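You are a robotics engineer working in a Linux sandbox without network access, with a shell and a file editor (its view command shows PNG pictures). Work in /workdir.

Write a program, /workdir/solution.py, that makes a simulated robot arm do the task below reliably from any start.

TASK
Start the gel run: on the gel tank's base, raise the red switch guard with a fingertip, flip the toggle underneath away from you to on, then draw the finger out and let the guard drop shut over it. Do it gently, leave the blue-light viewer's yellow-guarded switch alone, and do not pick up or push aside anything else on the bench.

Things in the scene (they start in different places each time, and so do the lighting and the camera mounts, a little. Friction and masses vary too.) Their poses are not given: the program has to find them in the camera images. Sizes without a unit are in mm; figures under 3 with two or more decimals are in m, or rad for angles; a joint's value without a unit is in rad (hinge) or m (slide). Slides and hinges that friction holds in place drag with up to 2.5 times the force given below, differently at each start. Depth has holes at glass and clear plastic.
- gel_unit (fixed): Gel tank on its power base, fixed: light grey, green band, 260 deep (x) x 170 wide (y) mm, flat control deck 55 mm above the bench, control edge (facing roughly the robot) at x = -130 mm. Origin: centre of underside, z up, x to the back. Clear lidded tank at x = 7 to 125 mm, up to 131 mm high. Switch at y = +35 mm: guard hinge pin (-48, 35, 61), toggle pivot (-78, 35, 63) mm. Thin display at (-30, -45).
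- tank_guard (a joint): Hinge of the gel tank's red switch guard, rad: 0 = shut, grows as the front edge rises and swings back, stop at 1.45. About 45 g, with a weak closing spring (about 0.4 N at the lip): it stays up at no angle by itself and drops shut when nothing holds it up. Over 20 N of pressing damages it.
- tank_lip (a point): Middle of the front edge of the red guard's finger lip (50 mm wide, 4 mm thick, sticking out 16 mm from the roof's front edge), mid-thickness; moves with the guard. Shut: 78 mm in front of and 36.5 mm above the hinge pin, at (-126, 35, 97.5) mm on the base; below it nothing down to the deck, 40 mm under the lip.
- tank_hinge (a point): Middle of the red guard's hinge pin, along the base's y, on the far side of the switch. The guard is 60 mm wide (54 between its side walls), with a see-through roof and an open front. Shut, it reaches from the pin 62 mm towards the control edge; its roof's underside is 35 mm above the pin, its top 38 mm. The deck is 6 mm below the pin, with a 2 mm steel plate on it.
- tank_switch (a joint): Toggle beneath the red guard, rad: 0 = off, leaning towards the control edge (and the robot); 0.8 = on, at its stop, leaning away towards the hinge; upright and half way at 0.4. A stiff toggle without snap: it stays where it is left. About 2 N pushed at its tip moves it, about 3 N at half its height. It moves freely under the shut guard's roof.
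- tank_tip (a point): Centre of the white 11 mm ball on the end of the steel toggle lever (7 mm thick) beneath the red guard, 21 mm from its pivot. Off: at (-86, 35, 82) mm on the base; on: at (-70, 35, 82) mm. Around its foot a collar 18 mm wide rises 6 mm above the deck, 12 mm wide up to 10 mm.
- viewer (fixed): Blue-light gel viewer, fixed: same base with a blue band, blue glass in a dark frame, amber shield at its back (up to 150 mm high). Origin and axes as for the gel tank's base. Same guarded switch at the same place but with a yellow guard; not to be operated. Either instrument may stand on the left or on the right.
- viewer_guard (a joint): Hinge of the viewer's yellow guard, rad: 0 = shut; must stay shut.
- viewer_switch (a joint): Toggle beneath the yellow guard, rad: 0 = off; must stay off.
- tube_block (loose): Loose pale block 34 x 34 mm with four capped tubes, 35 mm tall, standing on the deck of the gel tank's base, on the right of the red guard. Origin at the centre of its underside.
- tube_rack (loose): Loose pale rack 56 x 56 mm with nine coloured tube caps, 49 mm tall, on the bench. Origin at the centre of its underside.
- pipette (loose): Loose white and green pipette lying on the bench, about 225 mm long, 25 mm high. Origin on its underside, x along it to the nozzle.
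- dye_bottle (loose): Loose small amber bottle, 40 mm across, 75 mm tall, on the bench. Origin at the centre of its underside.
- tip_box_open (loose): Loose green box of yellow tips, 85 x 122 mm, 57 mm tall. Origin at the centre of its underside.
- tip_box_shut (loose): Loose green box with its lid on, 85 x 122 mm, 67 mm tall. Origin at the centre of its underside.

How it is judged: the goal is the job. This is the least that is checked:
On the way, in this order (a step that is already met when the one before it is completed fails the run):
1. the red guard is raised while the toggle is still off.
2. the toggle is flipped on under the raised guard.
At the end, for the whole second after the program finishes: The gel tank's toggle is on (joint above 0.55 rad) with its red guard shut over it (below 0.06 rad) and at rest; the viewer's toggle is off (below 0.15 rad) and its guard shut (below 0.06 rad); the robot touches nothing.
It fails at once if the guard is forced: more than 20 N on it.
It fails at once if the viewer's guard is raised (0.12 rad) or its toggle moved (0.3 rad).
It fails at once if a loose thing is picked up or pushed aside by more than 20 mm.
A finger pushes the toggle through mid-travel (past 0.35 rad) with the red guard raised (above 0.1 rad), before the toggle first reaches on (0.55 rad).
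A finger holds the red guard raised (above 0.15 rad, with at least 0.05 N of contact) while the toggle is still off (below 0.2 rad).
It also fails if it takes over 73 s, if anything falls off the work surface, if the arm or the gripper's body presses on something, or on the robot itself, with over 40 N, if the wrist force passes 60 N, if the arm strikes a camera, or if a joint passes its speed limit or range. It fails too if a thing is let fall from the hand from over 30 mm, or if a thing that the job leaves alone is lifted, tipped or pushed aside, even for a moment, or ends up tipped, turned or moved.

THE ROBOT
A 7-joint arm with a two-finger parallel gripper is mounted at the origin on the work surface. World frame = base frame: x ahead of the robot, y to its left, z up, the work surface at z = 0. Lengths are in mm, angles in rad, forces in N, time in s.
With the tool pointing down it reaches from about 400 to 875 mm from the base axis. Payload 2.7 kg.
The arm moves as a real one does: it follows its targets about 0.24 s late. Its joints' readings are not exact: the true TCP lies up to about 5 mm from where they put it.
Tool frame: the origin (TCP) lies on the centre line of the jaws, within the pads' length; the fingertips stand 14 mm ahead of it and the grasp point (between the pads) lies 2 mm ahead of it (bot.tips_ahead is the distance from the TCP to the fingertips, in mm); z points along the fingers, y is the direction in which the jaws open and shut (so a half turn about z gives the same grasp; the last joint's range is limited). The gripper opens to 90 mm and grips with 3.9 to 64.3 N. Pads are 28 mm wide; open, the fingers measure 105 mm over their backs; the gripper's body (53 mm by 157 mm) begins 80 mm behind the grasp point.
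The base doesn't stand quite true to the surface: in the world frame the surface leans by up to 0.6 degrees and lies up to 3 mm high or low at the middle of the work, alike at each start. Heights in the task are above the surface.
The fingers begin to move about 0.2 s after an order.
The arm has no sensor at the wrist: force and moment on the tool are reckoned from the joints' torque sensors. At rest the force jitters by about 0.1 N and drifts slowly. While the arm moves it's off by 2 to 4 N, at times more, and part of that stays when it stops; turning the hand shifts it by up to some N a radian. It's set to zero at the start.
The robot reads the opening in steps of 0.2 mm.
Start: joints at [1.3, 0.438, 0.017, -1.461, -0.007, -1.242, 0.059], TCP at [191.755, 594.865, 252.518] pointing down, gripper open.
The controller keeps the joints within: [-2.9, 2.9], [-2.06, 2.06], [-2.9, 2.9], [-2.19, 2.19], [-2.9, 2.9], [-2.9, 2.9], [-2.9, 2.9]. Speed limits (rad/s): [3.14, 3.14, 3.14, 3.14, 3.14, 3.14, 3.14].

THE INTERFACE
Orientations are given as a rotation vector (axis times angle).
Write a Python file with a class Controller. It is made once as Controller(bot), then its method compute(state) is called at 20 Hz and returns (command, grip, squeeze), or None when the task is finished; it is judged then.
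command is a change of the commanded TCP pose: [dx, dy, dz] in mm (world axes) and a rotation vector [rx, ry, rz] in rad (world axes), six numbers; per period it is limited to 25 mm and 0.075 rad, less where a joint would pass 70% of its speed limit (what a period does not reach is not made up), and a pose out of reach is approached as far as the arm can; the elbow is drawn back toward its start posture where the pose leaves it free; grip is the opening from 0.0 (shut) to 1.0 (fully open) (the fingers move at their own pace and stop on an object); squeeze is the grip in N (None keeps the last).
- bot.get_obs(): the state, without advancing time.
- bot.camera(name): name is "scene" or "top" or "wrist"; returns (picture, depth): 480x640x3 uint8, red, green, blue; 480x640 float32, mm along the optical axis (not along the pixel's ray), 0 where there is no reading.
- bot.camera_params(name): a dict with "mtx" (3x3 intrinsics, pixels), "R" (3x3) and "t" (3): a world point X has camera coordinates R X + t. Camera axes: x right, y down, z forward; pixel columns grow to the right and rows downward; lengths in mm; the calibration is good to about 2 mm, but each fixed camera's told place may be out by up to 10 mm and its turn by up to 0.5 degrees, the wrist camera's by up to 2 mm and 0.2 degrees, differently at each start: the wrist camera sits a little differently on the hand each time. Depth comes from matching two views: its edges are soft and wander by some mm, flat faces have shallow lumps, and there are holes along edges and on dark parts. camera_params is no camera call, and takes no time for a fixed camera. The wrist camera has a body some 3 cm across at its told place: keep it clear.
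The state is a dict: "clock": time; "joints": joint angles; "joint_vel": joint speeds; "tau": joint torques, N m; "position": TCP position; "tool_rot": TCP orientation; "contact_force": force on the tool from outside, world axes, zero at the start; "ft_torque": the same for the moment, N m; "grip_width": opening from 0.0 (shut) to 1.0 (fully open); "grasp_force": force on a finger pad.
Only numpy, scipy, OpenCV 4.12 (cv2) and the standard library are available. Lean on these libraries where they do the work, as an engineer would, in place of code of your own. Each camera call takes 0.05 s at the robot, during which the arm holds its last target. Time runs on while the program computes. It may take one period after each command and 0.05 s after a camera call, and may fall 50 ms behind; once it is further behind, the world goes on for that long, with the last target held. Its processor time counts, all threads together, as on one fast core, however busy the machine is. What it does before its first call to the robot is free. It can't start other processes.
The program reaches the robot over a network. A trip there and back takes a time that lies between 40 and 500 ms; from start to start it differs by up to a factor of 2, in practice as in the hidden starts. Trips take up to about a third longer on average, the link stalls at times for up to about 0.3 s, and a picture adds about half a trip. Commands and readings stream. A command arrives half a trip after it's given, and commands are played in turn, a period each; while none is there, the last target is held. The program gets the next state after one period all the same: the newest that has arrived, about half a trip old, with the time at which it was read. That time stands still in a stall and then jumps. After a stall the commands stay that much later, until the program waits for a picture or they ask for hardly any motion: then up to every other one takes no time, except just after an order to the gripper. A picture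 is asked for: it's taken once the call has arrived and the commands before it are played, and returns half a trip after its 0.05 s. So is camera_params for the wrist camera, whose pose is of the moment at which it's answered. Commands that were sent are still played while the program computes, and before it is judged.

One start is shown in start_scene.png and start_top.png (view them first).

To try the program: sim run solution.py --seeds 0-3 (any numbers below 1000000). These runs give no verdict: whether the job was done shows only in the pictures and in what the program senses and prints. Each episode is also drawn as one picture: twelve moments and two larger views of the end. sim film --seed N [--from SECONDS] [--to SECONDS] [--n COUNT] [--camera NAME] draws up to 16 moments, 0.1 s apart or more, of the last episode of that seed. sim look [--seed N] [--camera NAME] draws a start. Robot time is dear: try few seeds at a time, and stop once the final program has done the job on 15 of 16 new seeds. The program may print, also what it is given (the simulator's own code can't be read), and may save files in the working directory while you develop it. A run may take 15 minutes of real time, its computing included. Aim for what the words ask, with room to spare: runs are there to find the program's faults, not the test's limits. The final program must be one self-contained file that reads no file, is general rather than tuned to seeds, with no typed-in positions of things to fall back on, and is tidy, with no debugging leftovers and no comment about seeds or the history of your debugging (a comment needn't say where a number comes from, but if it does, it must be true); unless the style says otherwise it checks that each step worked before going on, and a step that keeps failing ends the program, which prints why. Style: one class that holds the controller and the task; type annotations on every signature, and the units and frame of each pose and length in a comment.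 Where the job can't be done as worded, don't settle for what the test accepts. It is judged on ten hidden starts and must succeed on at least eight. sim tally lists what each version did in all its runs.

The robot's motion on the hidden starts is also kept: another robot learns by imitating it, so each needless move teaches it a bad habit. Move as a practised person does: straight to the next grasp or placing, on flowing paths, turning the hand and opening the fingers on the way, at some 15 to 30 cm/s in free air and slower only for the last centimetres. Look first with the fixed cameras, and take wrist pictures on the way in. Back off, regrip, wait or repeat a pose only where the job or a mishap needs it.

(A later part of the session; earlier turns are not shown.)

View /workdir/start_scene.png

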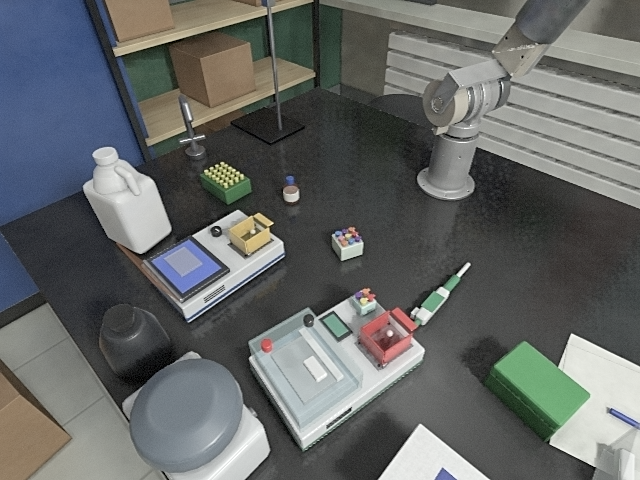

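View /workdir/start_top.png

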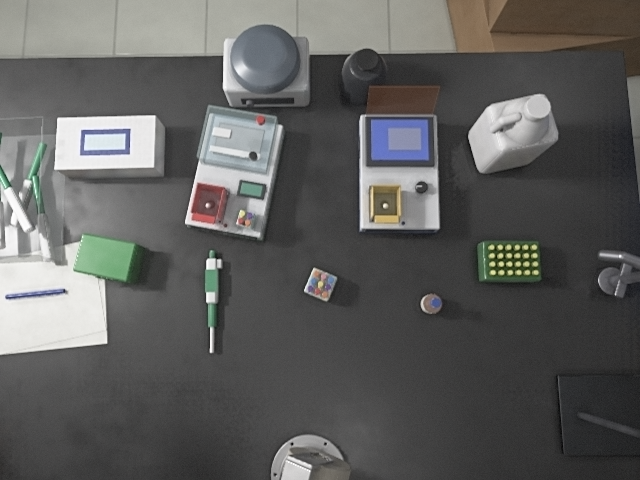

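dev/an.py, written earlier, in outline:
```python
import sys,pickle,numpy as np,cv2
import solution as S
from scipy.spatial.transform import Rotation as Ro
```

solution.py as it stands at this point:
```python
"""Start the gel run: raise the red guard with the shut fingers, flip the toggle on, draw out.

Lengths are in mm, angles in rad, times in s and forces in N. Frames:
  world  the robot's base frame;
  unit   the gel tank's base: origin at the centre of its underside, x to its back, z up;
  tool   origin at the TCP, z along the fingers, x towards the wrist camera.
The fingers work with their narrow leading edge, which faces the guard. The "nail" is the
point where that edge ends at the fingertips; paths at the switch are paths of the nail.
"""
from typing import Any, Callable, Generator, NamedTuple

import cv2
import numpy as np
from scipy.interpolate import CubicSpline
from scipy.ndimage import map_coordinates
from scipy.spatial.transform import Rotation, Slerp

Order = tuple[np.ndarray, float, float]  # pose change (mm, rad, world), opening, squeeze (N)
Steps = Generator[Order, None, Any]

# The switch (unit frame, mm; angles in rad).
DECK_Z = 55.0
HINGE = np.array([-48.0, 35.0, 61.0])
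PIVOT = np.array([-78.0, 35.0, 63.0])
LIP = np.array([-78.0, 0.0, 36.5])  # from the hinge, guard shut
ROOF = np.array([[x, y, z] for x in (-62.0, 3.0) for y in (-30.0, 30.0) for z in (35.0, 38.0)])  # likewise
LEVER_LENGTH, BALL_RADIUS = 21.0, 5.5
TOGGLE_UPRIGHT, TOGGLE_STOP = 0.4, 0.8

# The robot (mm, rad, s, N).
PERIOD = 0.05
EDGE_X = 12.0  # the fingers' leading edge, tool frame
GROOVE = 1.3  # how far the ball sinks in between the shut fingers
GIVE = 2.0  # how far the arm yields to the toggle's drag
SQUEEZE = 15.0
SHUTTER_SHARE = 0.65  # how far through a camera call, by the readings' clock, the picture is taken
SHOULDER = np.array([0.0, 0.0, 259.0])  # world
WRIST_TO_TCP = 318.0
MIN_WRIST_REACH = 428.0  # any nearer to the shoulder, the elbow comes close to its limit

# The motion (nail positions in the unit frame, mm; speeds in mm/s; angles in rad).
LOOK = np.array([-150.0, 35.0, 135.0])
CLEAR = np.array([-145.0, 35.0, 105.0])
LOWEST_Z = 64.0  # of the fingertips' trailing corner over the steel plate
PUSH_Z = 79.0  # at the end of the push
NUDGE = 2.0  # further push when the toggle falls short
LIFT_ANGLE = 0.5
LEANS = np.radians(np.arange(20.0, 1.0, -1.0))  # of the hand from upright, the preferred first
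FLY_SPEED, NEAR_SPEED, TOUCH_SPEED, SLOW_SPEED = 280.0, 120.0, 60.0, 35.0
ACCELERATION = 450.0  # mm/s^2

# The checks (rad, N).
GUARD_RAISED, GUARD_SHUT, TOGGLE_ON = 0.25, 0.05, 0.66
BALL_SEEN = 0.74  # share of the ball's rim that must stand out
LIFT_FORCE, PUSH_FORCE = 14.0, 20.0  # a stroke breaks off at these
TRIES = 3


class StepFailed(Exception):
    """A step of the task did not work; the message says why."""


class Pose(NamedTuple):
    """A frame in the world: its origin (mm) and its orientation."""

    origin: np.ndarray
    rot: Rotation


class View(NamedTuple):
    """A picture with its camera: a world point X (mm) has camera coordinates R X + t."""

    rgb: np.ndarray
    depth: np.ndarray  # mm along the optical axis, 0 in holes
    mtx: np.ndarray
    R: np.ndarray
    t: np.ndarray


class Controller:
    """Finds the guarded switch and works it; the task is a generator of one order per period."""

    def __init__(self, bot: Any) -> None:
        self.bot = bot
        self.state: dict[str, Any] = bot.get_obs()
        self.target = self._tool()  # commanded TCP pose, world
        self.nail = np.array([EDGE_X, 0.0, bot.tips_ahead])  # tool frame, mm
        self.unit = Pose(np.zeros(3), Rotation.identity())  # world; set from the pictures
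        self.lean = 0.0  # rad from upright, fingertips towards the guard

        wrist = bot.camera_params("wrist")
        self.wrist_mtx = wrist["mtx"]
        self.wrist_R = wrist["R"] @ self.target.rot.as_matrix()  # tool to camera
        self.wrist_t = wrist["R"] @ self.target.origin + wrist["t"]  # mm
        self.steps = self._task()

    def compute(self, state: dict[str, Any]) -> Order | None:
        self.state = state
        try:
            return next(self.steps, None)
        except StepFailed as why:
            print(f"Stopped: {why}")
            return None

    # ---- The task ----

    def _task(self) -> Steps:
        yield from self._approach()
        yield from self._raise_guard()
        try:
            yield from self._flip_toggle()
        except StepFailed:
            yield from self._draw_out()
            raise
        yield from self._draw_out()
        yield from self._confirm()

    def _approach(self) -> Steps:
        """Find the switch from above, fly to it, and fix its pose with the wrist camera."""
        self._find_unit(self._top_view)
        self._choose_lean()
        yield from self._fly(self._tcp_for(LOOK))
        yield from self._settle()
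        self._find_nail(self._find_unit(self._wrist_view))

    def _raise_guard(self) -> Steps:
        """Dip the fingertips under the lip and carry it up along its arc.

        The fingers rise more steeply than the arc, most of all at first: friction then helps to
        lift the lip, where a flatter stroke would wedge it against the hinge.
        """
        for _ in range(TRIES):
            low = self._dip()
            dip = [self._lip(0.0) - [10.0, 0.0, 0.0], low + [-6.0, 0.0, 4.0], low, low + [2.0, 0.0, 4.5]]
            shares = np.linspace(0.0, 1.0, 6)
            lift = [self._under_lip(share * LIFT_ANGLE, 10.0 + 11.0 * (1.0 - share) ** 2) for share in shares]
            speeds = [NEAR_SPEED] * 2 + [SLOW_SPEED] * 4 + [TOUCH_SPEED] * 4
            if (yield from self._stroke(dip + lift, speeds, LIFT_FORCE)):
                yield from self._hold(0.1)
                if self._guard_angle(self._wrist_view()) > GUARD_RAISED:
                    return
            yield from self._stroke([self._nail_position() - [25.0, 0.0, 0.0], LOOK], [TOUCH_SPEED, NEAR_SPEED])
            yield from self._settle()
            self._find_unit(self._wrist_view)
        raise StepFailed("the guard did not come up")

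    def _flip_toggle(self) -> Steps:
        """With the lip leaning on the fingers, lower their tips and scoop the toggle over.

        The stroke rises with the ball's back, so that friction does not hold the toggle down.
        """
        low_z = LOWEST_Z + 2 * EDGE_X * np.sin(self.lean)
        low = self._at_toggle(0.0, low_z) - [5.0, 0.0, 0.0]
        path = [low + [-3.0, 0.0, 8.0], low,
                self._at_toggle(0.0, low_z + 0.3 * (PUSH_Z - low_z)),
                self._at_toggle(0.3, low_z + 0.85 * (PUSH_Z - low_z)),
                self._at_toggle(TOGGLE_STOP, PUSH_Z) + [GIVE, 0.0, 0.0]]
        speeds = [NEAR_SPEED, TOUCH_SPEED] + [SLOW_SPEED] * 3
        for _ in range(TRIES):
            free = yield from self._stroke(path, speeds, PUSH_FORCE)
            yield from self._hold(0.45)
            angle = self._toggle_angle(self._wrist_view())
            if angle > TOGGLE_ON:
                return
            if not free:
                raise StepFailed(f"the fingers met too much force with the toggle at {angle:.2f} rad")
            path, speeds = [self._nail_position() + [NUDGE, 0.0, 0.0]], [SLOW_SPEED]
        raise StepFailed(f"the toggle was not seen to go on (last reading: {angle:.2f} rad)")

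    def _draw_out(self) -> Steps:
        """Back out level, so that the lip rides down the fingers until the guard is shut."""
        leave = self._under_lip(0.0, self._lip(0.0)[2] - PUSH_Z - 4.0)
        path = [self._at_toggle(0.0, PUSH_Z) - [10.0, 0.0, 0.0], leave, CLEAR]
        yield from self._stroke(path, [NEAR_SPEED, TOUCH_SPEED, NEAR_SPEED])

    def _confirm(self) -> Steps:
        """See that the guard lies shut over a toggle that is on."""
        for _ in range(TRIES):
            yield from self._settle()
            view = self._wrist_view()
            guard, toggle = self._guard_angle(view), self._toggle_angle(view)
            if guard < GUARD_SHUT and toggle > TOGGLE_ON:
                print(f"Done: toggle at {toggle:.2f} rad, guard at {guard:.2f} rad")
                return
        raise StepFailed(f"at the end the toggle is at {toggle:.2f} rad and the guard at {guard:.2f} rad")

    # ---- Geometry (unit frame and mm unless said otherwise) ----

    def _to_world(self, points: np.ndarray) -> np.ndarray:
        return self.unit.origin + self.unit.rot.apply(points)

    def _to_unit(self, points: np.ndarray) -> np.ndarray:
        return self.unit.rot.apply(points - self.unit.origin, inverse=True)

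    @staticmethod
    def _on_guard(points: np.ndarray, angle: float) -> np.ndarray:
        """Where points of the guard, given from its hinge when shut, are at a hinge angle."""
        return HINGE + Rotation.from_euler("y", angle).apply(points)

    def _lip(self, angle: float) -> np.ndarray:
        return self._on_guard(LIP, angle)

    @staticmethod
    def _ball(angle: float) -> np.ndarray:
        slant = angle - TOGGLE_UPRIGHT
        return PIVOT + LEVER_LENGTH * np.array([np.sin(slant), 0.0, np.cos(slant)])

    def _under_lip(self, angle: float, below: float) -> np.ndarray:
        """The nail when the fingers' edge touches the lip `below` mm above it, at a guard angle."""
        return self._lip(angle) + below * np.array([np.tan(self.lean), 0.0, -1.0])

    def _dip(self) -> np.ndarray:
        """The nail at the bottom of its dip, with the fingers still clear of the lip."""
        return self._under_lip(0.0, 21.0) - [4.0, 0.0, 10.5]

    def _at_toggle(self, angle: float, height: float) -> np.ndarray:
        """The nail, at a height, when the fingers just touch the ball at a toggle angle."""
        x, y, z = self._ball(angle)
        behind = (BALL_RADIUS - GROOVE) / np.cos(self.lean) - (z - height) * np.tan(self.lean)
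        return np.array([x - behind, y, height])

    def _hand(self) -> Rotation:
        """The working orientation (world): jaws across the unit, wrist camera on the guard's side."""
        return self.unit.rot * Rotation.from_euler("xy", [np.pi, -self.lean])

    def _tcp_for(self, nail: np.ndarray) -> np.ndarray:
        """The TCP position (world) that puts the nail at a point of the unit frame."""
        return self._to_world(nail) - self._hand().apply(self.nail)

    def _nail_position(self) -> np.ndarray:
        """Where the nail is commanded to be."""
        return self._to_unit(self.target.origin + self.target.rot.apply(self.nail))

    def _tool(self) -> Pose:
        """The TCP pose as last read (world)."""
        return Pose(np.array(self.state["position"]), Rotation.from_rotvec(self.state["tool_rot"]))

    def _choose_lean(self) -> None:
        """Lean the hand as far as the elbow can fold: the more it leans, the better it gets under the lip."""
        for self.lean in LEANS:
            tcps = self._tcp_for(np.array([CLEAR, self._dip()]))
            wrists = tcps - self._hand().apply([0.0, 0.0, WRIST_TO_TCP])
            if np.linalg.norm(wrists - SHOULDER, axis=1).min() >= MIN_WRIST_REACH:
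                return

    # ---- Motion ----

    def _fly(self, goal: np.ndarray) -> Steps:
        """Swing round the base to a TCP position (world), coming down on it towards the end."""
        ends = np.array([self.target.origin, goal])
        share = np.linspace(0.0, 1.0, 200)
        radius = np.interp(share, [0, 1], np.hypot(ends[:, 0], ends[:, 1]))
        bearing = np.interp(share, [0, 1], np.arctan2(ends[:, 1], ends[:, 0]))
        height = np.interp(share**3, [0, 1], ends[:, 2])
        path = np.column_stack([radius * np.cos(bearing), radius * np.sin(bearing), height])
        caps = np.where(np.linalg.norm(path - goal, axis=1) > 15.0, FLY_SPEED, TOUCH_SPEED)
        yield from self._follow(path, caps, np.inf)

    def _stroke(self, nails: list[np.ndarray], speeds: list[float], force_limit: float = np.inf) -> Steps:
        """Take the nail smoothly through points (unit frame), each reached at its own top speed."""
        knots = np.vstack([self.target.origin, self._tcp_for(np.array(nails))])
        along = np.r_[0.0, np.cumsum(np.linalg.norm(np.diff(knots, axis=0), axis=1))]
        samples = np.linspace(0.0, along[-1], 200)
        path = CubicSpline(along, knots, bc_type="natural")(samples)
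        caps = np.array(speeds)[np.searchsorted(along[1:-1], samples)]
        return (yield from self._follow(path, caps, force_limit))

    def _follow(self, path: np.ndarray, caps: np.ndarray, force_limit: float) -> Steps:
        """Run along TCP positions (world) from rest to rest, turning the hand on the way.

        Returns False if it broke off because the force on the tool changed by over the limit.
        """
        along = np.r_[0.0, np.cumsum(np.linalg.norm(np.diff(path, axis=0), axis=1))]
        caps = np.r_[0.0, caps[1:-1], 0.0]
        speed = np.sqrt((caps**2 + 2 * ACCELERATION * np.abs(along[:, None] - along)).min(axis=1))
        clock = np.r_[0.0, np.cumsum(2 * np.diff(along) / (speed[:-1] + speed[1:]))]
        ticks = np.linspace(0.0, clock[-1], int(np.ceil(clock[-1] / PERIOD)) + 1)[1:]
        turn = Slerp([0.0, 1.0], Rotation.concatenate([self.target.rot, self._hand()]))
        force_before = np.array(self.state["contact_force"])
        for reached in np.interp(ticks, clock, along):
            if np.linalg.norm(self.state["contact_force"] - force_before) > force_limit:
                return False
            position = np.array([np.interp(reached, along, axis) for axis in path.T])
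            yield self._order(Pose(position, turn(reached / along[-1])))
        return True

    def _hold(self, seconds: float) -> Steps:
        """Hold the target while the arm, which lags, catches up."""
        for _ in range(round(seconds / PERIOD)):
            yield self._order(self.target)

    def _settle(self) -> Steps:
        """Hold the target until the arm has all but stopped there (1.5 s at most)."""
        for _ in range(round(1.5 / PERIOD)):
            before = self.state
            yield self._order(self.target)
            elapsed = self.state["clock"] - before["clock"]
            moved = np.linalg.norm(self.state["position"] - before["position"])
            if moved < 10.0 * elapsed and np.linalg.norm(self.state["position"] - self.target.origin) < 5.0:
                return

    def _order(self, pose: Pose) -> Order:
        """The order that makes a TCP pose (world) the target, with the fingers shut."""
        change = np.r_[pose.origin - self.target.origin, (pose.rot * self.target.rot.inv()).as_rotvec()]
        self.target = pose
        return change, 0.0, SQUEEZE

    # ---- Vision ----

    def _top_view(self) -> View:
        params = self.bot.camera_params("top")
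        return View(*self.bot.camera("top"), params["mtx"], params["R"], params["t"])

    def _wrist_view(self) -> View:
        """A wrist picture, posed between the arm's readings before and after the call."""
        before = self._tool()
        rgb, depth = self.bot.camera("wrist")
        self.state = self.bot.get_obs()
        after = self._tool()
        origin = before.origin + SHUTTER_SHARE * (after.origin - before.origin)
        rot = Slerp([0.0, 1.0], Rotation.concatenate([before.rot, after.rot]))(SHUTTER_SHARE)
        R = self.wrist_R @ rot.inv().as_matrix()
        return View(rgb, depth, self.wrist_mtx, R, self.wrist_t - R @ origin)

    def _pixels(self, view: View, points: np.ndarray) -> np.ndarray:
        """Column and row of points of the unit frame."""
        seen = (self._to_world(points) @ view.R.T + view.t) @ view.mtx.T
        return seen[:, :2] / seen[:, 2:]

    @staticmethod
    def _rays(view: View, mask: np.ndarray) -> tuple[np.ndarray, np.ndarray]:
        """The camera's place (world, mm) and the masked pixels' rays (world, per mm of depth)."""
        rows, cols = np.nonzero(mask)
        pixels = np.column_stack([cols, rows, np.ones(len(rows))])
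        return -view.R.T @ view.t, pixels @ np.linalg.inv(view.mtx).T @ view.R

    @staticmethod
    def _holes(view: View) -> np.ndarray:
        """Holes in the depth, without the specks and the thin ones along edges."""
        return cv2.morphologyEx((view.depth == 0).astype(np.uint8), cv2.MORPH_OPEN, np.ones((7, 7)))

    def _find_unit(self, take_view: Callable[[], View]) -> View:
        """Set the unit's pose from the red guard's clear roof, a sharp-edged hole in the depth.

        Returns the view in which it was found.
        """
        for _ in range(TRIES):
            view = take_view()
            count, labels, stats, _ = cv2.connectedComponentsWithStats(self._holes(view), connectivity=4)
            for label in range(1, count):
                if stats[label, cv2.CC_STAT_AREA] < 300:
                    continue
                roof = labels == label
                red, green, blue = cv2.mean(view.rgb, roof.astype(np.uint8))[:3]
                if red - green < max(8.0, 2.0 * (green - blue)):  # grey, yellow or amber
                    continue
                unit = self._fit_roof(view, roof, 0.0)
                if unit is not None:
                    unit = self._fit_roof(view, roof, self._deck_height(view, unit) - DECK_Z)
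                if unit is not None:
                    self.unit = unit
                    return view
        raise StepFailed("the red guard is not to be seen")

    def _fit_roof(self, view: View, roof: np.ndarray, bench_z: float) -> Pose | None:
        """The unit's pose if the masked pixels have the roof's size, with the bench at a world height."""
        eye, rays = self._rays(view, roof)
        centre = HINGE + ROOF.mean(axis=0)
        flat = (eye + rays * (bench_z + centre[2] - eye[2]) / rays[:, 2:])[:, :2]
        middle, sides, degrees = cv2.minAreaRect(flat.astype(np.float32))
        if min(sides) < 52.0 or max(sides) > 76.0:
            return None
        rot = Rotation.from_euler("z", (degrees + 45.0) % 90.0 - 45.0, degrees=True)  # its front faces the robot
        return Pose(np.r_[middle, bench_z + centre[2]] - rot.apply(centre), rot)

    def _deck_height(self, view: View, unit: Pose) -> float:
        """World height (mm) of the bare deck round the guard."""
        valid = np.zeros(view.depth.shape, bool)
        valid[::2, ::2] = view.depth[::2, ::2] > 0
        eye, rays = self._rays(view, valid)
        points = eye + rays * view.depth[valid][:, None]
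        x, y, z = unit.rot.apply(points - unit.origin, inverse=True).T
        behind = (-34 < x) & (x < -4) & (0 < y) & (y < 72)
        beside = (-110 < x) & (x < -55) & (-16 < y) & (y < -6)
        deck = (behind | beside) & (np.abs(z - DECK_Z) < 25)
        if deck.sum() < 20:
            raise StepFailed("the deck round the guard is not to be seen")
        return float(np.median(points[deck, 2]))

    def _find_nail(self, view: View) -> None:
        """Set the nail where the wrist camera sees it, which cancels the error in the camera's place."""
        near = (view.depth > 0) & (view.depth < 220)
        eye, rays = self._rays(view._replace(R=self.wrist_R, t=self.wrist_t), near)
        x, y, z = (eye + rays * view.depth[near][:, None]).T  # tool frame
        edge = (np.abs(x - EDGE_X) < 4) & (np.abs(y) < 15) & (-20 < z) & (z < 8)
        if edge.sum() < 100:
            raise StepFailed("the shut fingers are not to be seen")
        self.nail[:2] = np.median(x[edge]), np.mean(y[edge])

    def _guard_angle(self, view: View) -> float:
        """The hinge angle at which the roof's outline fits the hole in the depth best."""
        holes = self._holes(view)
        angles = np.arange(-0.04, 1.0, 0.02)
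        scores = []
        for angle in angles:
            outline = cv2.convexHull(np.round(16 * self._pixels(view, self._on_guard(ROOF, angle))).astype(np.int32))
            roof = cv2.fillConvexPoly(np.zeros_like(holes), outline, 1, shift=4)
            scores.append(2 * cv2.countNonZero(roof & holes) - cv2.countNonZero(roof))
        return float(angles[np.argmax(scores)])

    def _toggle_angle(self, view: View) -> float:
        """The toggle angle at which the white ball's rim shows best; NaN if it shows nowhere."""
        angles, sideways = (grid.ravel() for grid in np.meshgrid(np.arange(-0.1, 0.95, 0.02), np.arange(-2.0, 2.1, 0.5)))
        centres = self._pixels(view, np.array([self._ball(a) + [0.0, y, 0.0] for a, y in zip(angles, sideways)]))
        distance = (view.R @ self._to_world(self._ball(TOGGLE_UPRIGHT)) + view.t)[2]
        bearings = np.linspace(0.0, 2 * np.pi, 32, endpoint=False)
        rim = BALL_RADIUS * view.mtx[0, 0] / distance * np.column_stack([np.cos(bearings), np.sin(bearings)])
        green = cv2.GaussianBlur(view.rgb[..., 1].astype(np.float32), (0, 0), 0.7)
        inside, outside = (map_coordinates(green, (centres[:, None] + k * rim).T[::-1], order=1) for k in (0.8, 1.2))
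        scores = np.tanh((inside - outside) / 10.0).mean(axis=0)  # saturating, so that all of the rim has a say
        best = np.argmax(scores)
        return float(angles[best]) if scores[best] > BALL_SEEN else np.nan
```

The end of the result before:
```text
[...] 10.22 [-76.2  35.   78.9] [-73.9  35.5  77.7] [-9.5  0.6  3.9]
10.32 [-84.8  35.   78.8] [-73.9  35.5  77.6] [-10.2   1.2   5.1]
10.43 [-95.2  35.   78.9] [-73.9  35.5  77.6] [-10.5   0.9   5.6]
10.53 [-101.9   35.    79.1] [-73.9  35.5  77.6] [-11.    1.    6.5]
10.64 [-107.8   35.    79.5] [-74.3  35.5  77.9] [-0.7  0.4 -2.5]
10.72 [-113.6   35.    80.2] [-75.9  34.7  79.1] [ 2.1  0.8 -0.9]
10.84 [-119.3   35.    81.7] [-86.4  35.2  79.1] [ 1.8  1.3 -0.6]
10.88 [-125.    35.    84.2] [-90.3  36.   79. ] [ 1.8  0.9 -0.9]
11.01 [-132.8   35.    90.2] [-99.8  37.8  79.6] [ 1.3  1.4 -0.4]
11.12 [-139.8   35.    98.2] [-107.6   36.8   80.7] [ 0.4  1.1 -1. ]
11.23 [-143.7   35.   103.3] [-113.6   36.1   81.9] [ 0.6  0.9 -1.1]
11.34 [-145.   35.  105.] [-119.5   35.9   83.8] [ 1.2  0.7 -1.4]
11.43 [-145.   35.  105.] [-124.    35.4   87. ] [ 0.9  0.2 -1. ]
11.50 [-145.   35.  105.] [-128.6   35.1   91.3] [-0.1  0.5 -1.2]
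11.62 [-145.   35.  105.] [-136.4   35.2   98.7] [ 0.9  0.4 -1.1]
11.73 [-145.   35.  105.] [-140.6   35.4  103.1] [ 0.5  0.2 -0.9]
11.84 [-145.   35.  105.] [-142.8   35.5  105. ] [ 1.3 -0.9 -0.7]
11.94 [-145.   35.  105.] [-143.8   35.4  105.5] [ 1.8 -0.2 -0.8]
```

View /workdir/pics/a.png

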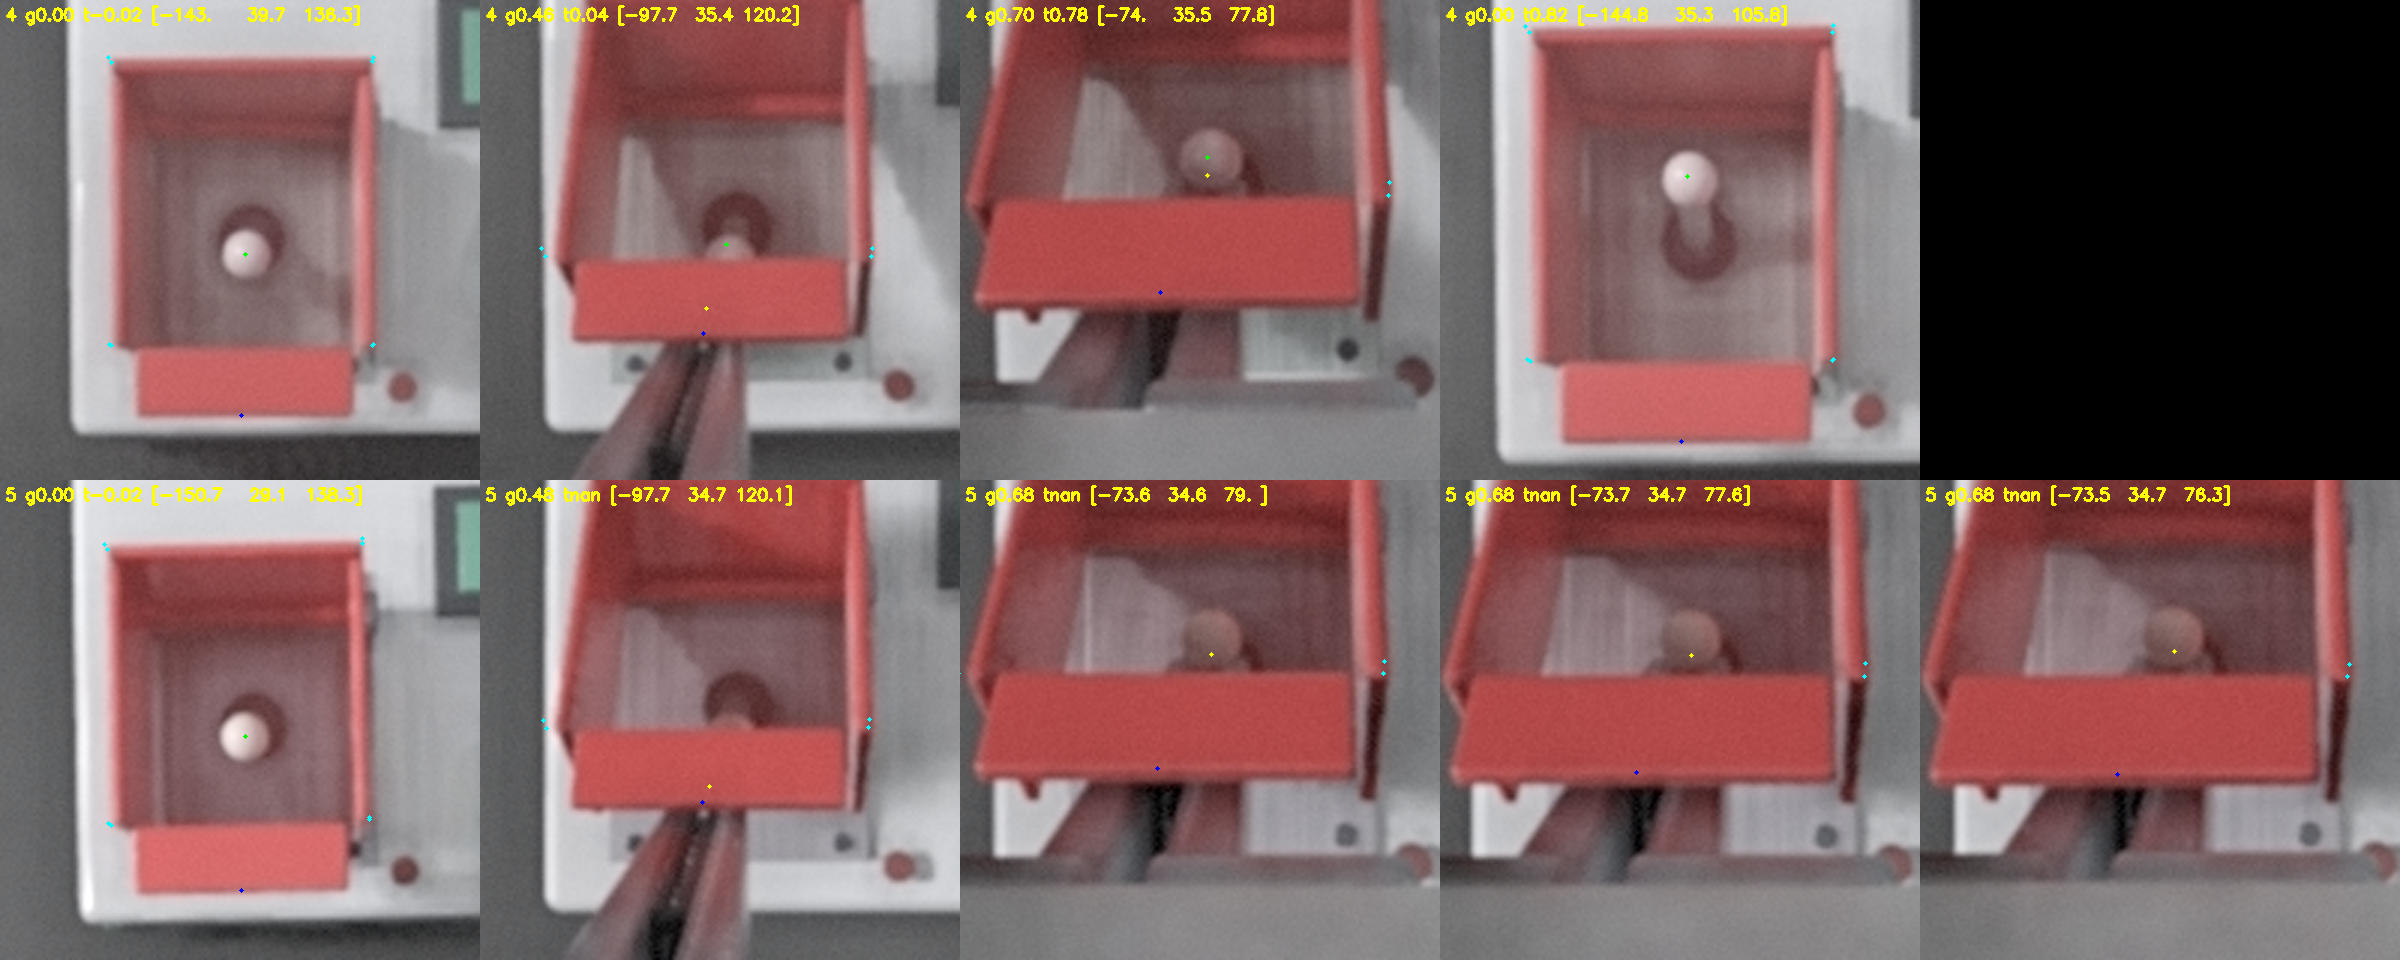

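```bash
cd /workdir; python3 - <<'E'
s=open('solution.py').read()
def rep(a,b):
    global s
    assert s.count(a)==1,a
    s=s.replace(a,b)
i=s.index('    def _toggle_angle')
s=s[:i]+'''    def _toggle_angle(self, view: View) -> float:
        """The toggle angle at which the ball's rim shows best; NaN if it shows nowhere.

        In shadow the ball is no brighter than the plate, so only the direction of edges counts.
        """
        angles, offsets = (grid.ravel() for grid in np.mgrid[-0.1:0.95:0.02, -2.0:2.1:0.5])
        centres = self._pixels(view, np.array([self._ball(a) + [0.0, y, 0.0] for a, y in zip(angles, offsets)]))
        distance = (view.R @ self._to_world(self._ball(TOGGLE_UPRIGHT)) + view.t)[2]
        bearings = np.linspace(0.0, 2 * np.pi, 32, endpoint=False)
        outward = np.column_stack([np.cos(bearings), np.sin(bearings)])
        rims = (centres[:, None] + BALL_RADIUS * view.mtx[0, 0] / distance * outward).astype(np.float32)
        smooth = cv2.GaussianBlur(view.rgb.astype(np.float32), (0, 0), 0.8)
        du, dv = (cv2.remap(cv2.Sobel(smooth, -1, *order, scale=1 / 8), rims, None, cv2.INTER_LINEAR)
                  for order in ((1, 0), (0, 1)))
        radial = ((du * outward[:, :1] + dv * outward[:, 1:]) ** 2).sum(axis=2)
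        total = (du**2 + dv**2).sum(axis=2)
        scores = ((2 * radial - total) / (total + EDGE_NOISE**2)).mean(axis=1)
        best = np.argmax(scores)
        return float(angles[best]) if scores[best] > BALL_SEEN else np.nan
'''
rep("from scipy.ndimage import map_coordinates\n","")
rep("BALL_SEEN = 0.74  # share of the ball's rim that must stand out\n","BALL_SEEN = 0.45  # how well the edges must follow the ball's rim, 1 at best\nEDGE_NOISE = 3.0  # grey levels per pixel\n")
open('solution.py','w').write(s)
E
cat > dev/sc.py <<'E'
import sys;sys.path.insert(0,'dev')
from an import *
import time
for en in sys.argv[1].split(','):
  src=open('solution.py').read().replace("        best = np.argmax(scores)\n","        best = np.argmax(scores);o=abs(angles-angles[best])>.2;print('%.2f(%.2f)@%.2f'%(scores[best],scores[o].max(),angles[best]),end='  ')\n")
  ns={};exec(src,ns);ns['EDGE_NOISE']=float(en);print('EN',en)
  for k in sys.argv[2:]:
    d,c=load(k)
    for v,st in d['views'][1:]:t=time.time();ns['Controller']._toggle_angle(c,S.View(*v))
    print(round(time.time()-t,3))
E
python3 dev/sc.py 2,3,5 0 1 2 3 4 5
```

```text
EN 2
0.99(0.15)@-0.04  0.43(0.20)@0.44  0.88(0.17)@0.40  0.80(0.23)@0.54  0.75(0.16)@0.80  0.97(0.49)@0.80  0.024
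0.99(0.35)@-0.02  0.49(0.43)@0.36  0.71(0.34)@0.56  0.026
0.98(0.31)@0.00  0.54(0.21)@0.86  0.81(0.18)@0.70  0.96(0.50)@0.80  0.018
0.98(0.19)@-0.04  0.99(0.20)@-0.04  0.99(0.23)@-0.04  0.99(0.26)@-0.04  0.019
0.98(0.40)@-0.02  0.46(0.39)@0.14  0.90(0.20)@0.78  0.98(0.60)@0.78  0.019
0.98(0.14)@-0.02  0.56(0.22)@0.32  0.71(0.17)@0.76  0.71(0.20)@0.78  0.75(0.19)@0.78  0.02
EN 3
0.99(0.13)@-0.04  0.41(0.18)@0.46  0.87(0.15)@0.42  0.79(0.19)@0.56  0.73(0.14)@0.80  0.97(0.44)@0.80  0.019
0.98(0.32)@-0.02  0.46(0.40)@0.36  0.68(0.27)@0.56  0.019
0.97(0.29)@0.00  0.51(0.18)@0.86  0.79(0.16)@0.70  0.94(0.49)@0.80  0.019
0.98(0.17)@-0.04  0.98(0.17)@-0.04  0.98(0.21)@-0.04  0.98(0.23)@-0.04  0.02
0.98(0.37)@-0.02  0.44(0.36)@0.14  0.88(0.17)@0.78  0.98(0.55)@0.78  0.019
0.98(0.13)@-0.02  0.52(0.20)@0.34  0.70(0.16)@0.76  0.69(0.17)@0.78  0.73(0.16)@0.78  0.02
EN 5
0.98(0.11)@-0.04  0.36(0.16)@0.46  0.84(0.13)@0.42  0.76(0.15)@0.56  0.69(0.11)@0.80  0.96(0.38)@0.80  0.018
0.97(0.28)@-0.02  0.40(0.35)@0.36  0.63(0.18)@0.56  0.02
0.95(0.25)@0.00  0.44(0.16)@0.86  0.75(0.14)@0.70  0.91(0.45)@0.80  0.018
0.97(0.15)@-0.04  0.97(0.15)@-0.04  0.98(0.17)@-0.04  0.97(0.13)@-0.02  0.019
0.96(0.33)@-0.02  0.39(0.31)@0.14  0.83(0.15)@0.78  0.96(0.48)@0.80  0.021
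0.97(0.12)@-0.02  0.46(0.19)@0.34  0.65(0.14)@0.76  0.62(0.15)@0.78  0.67(0.15)@0.78  0.02
```

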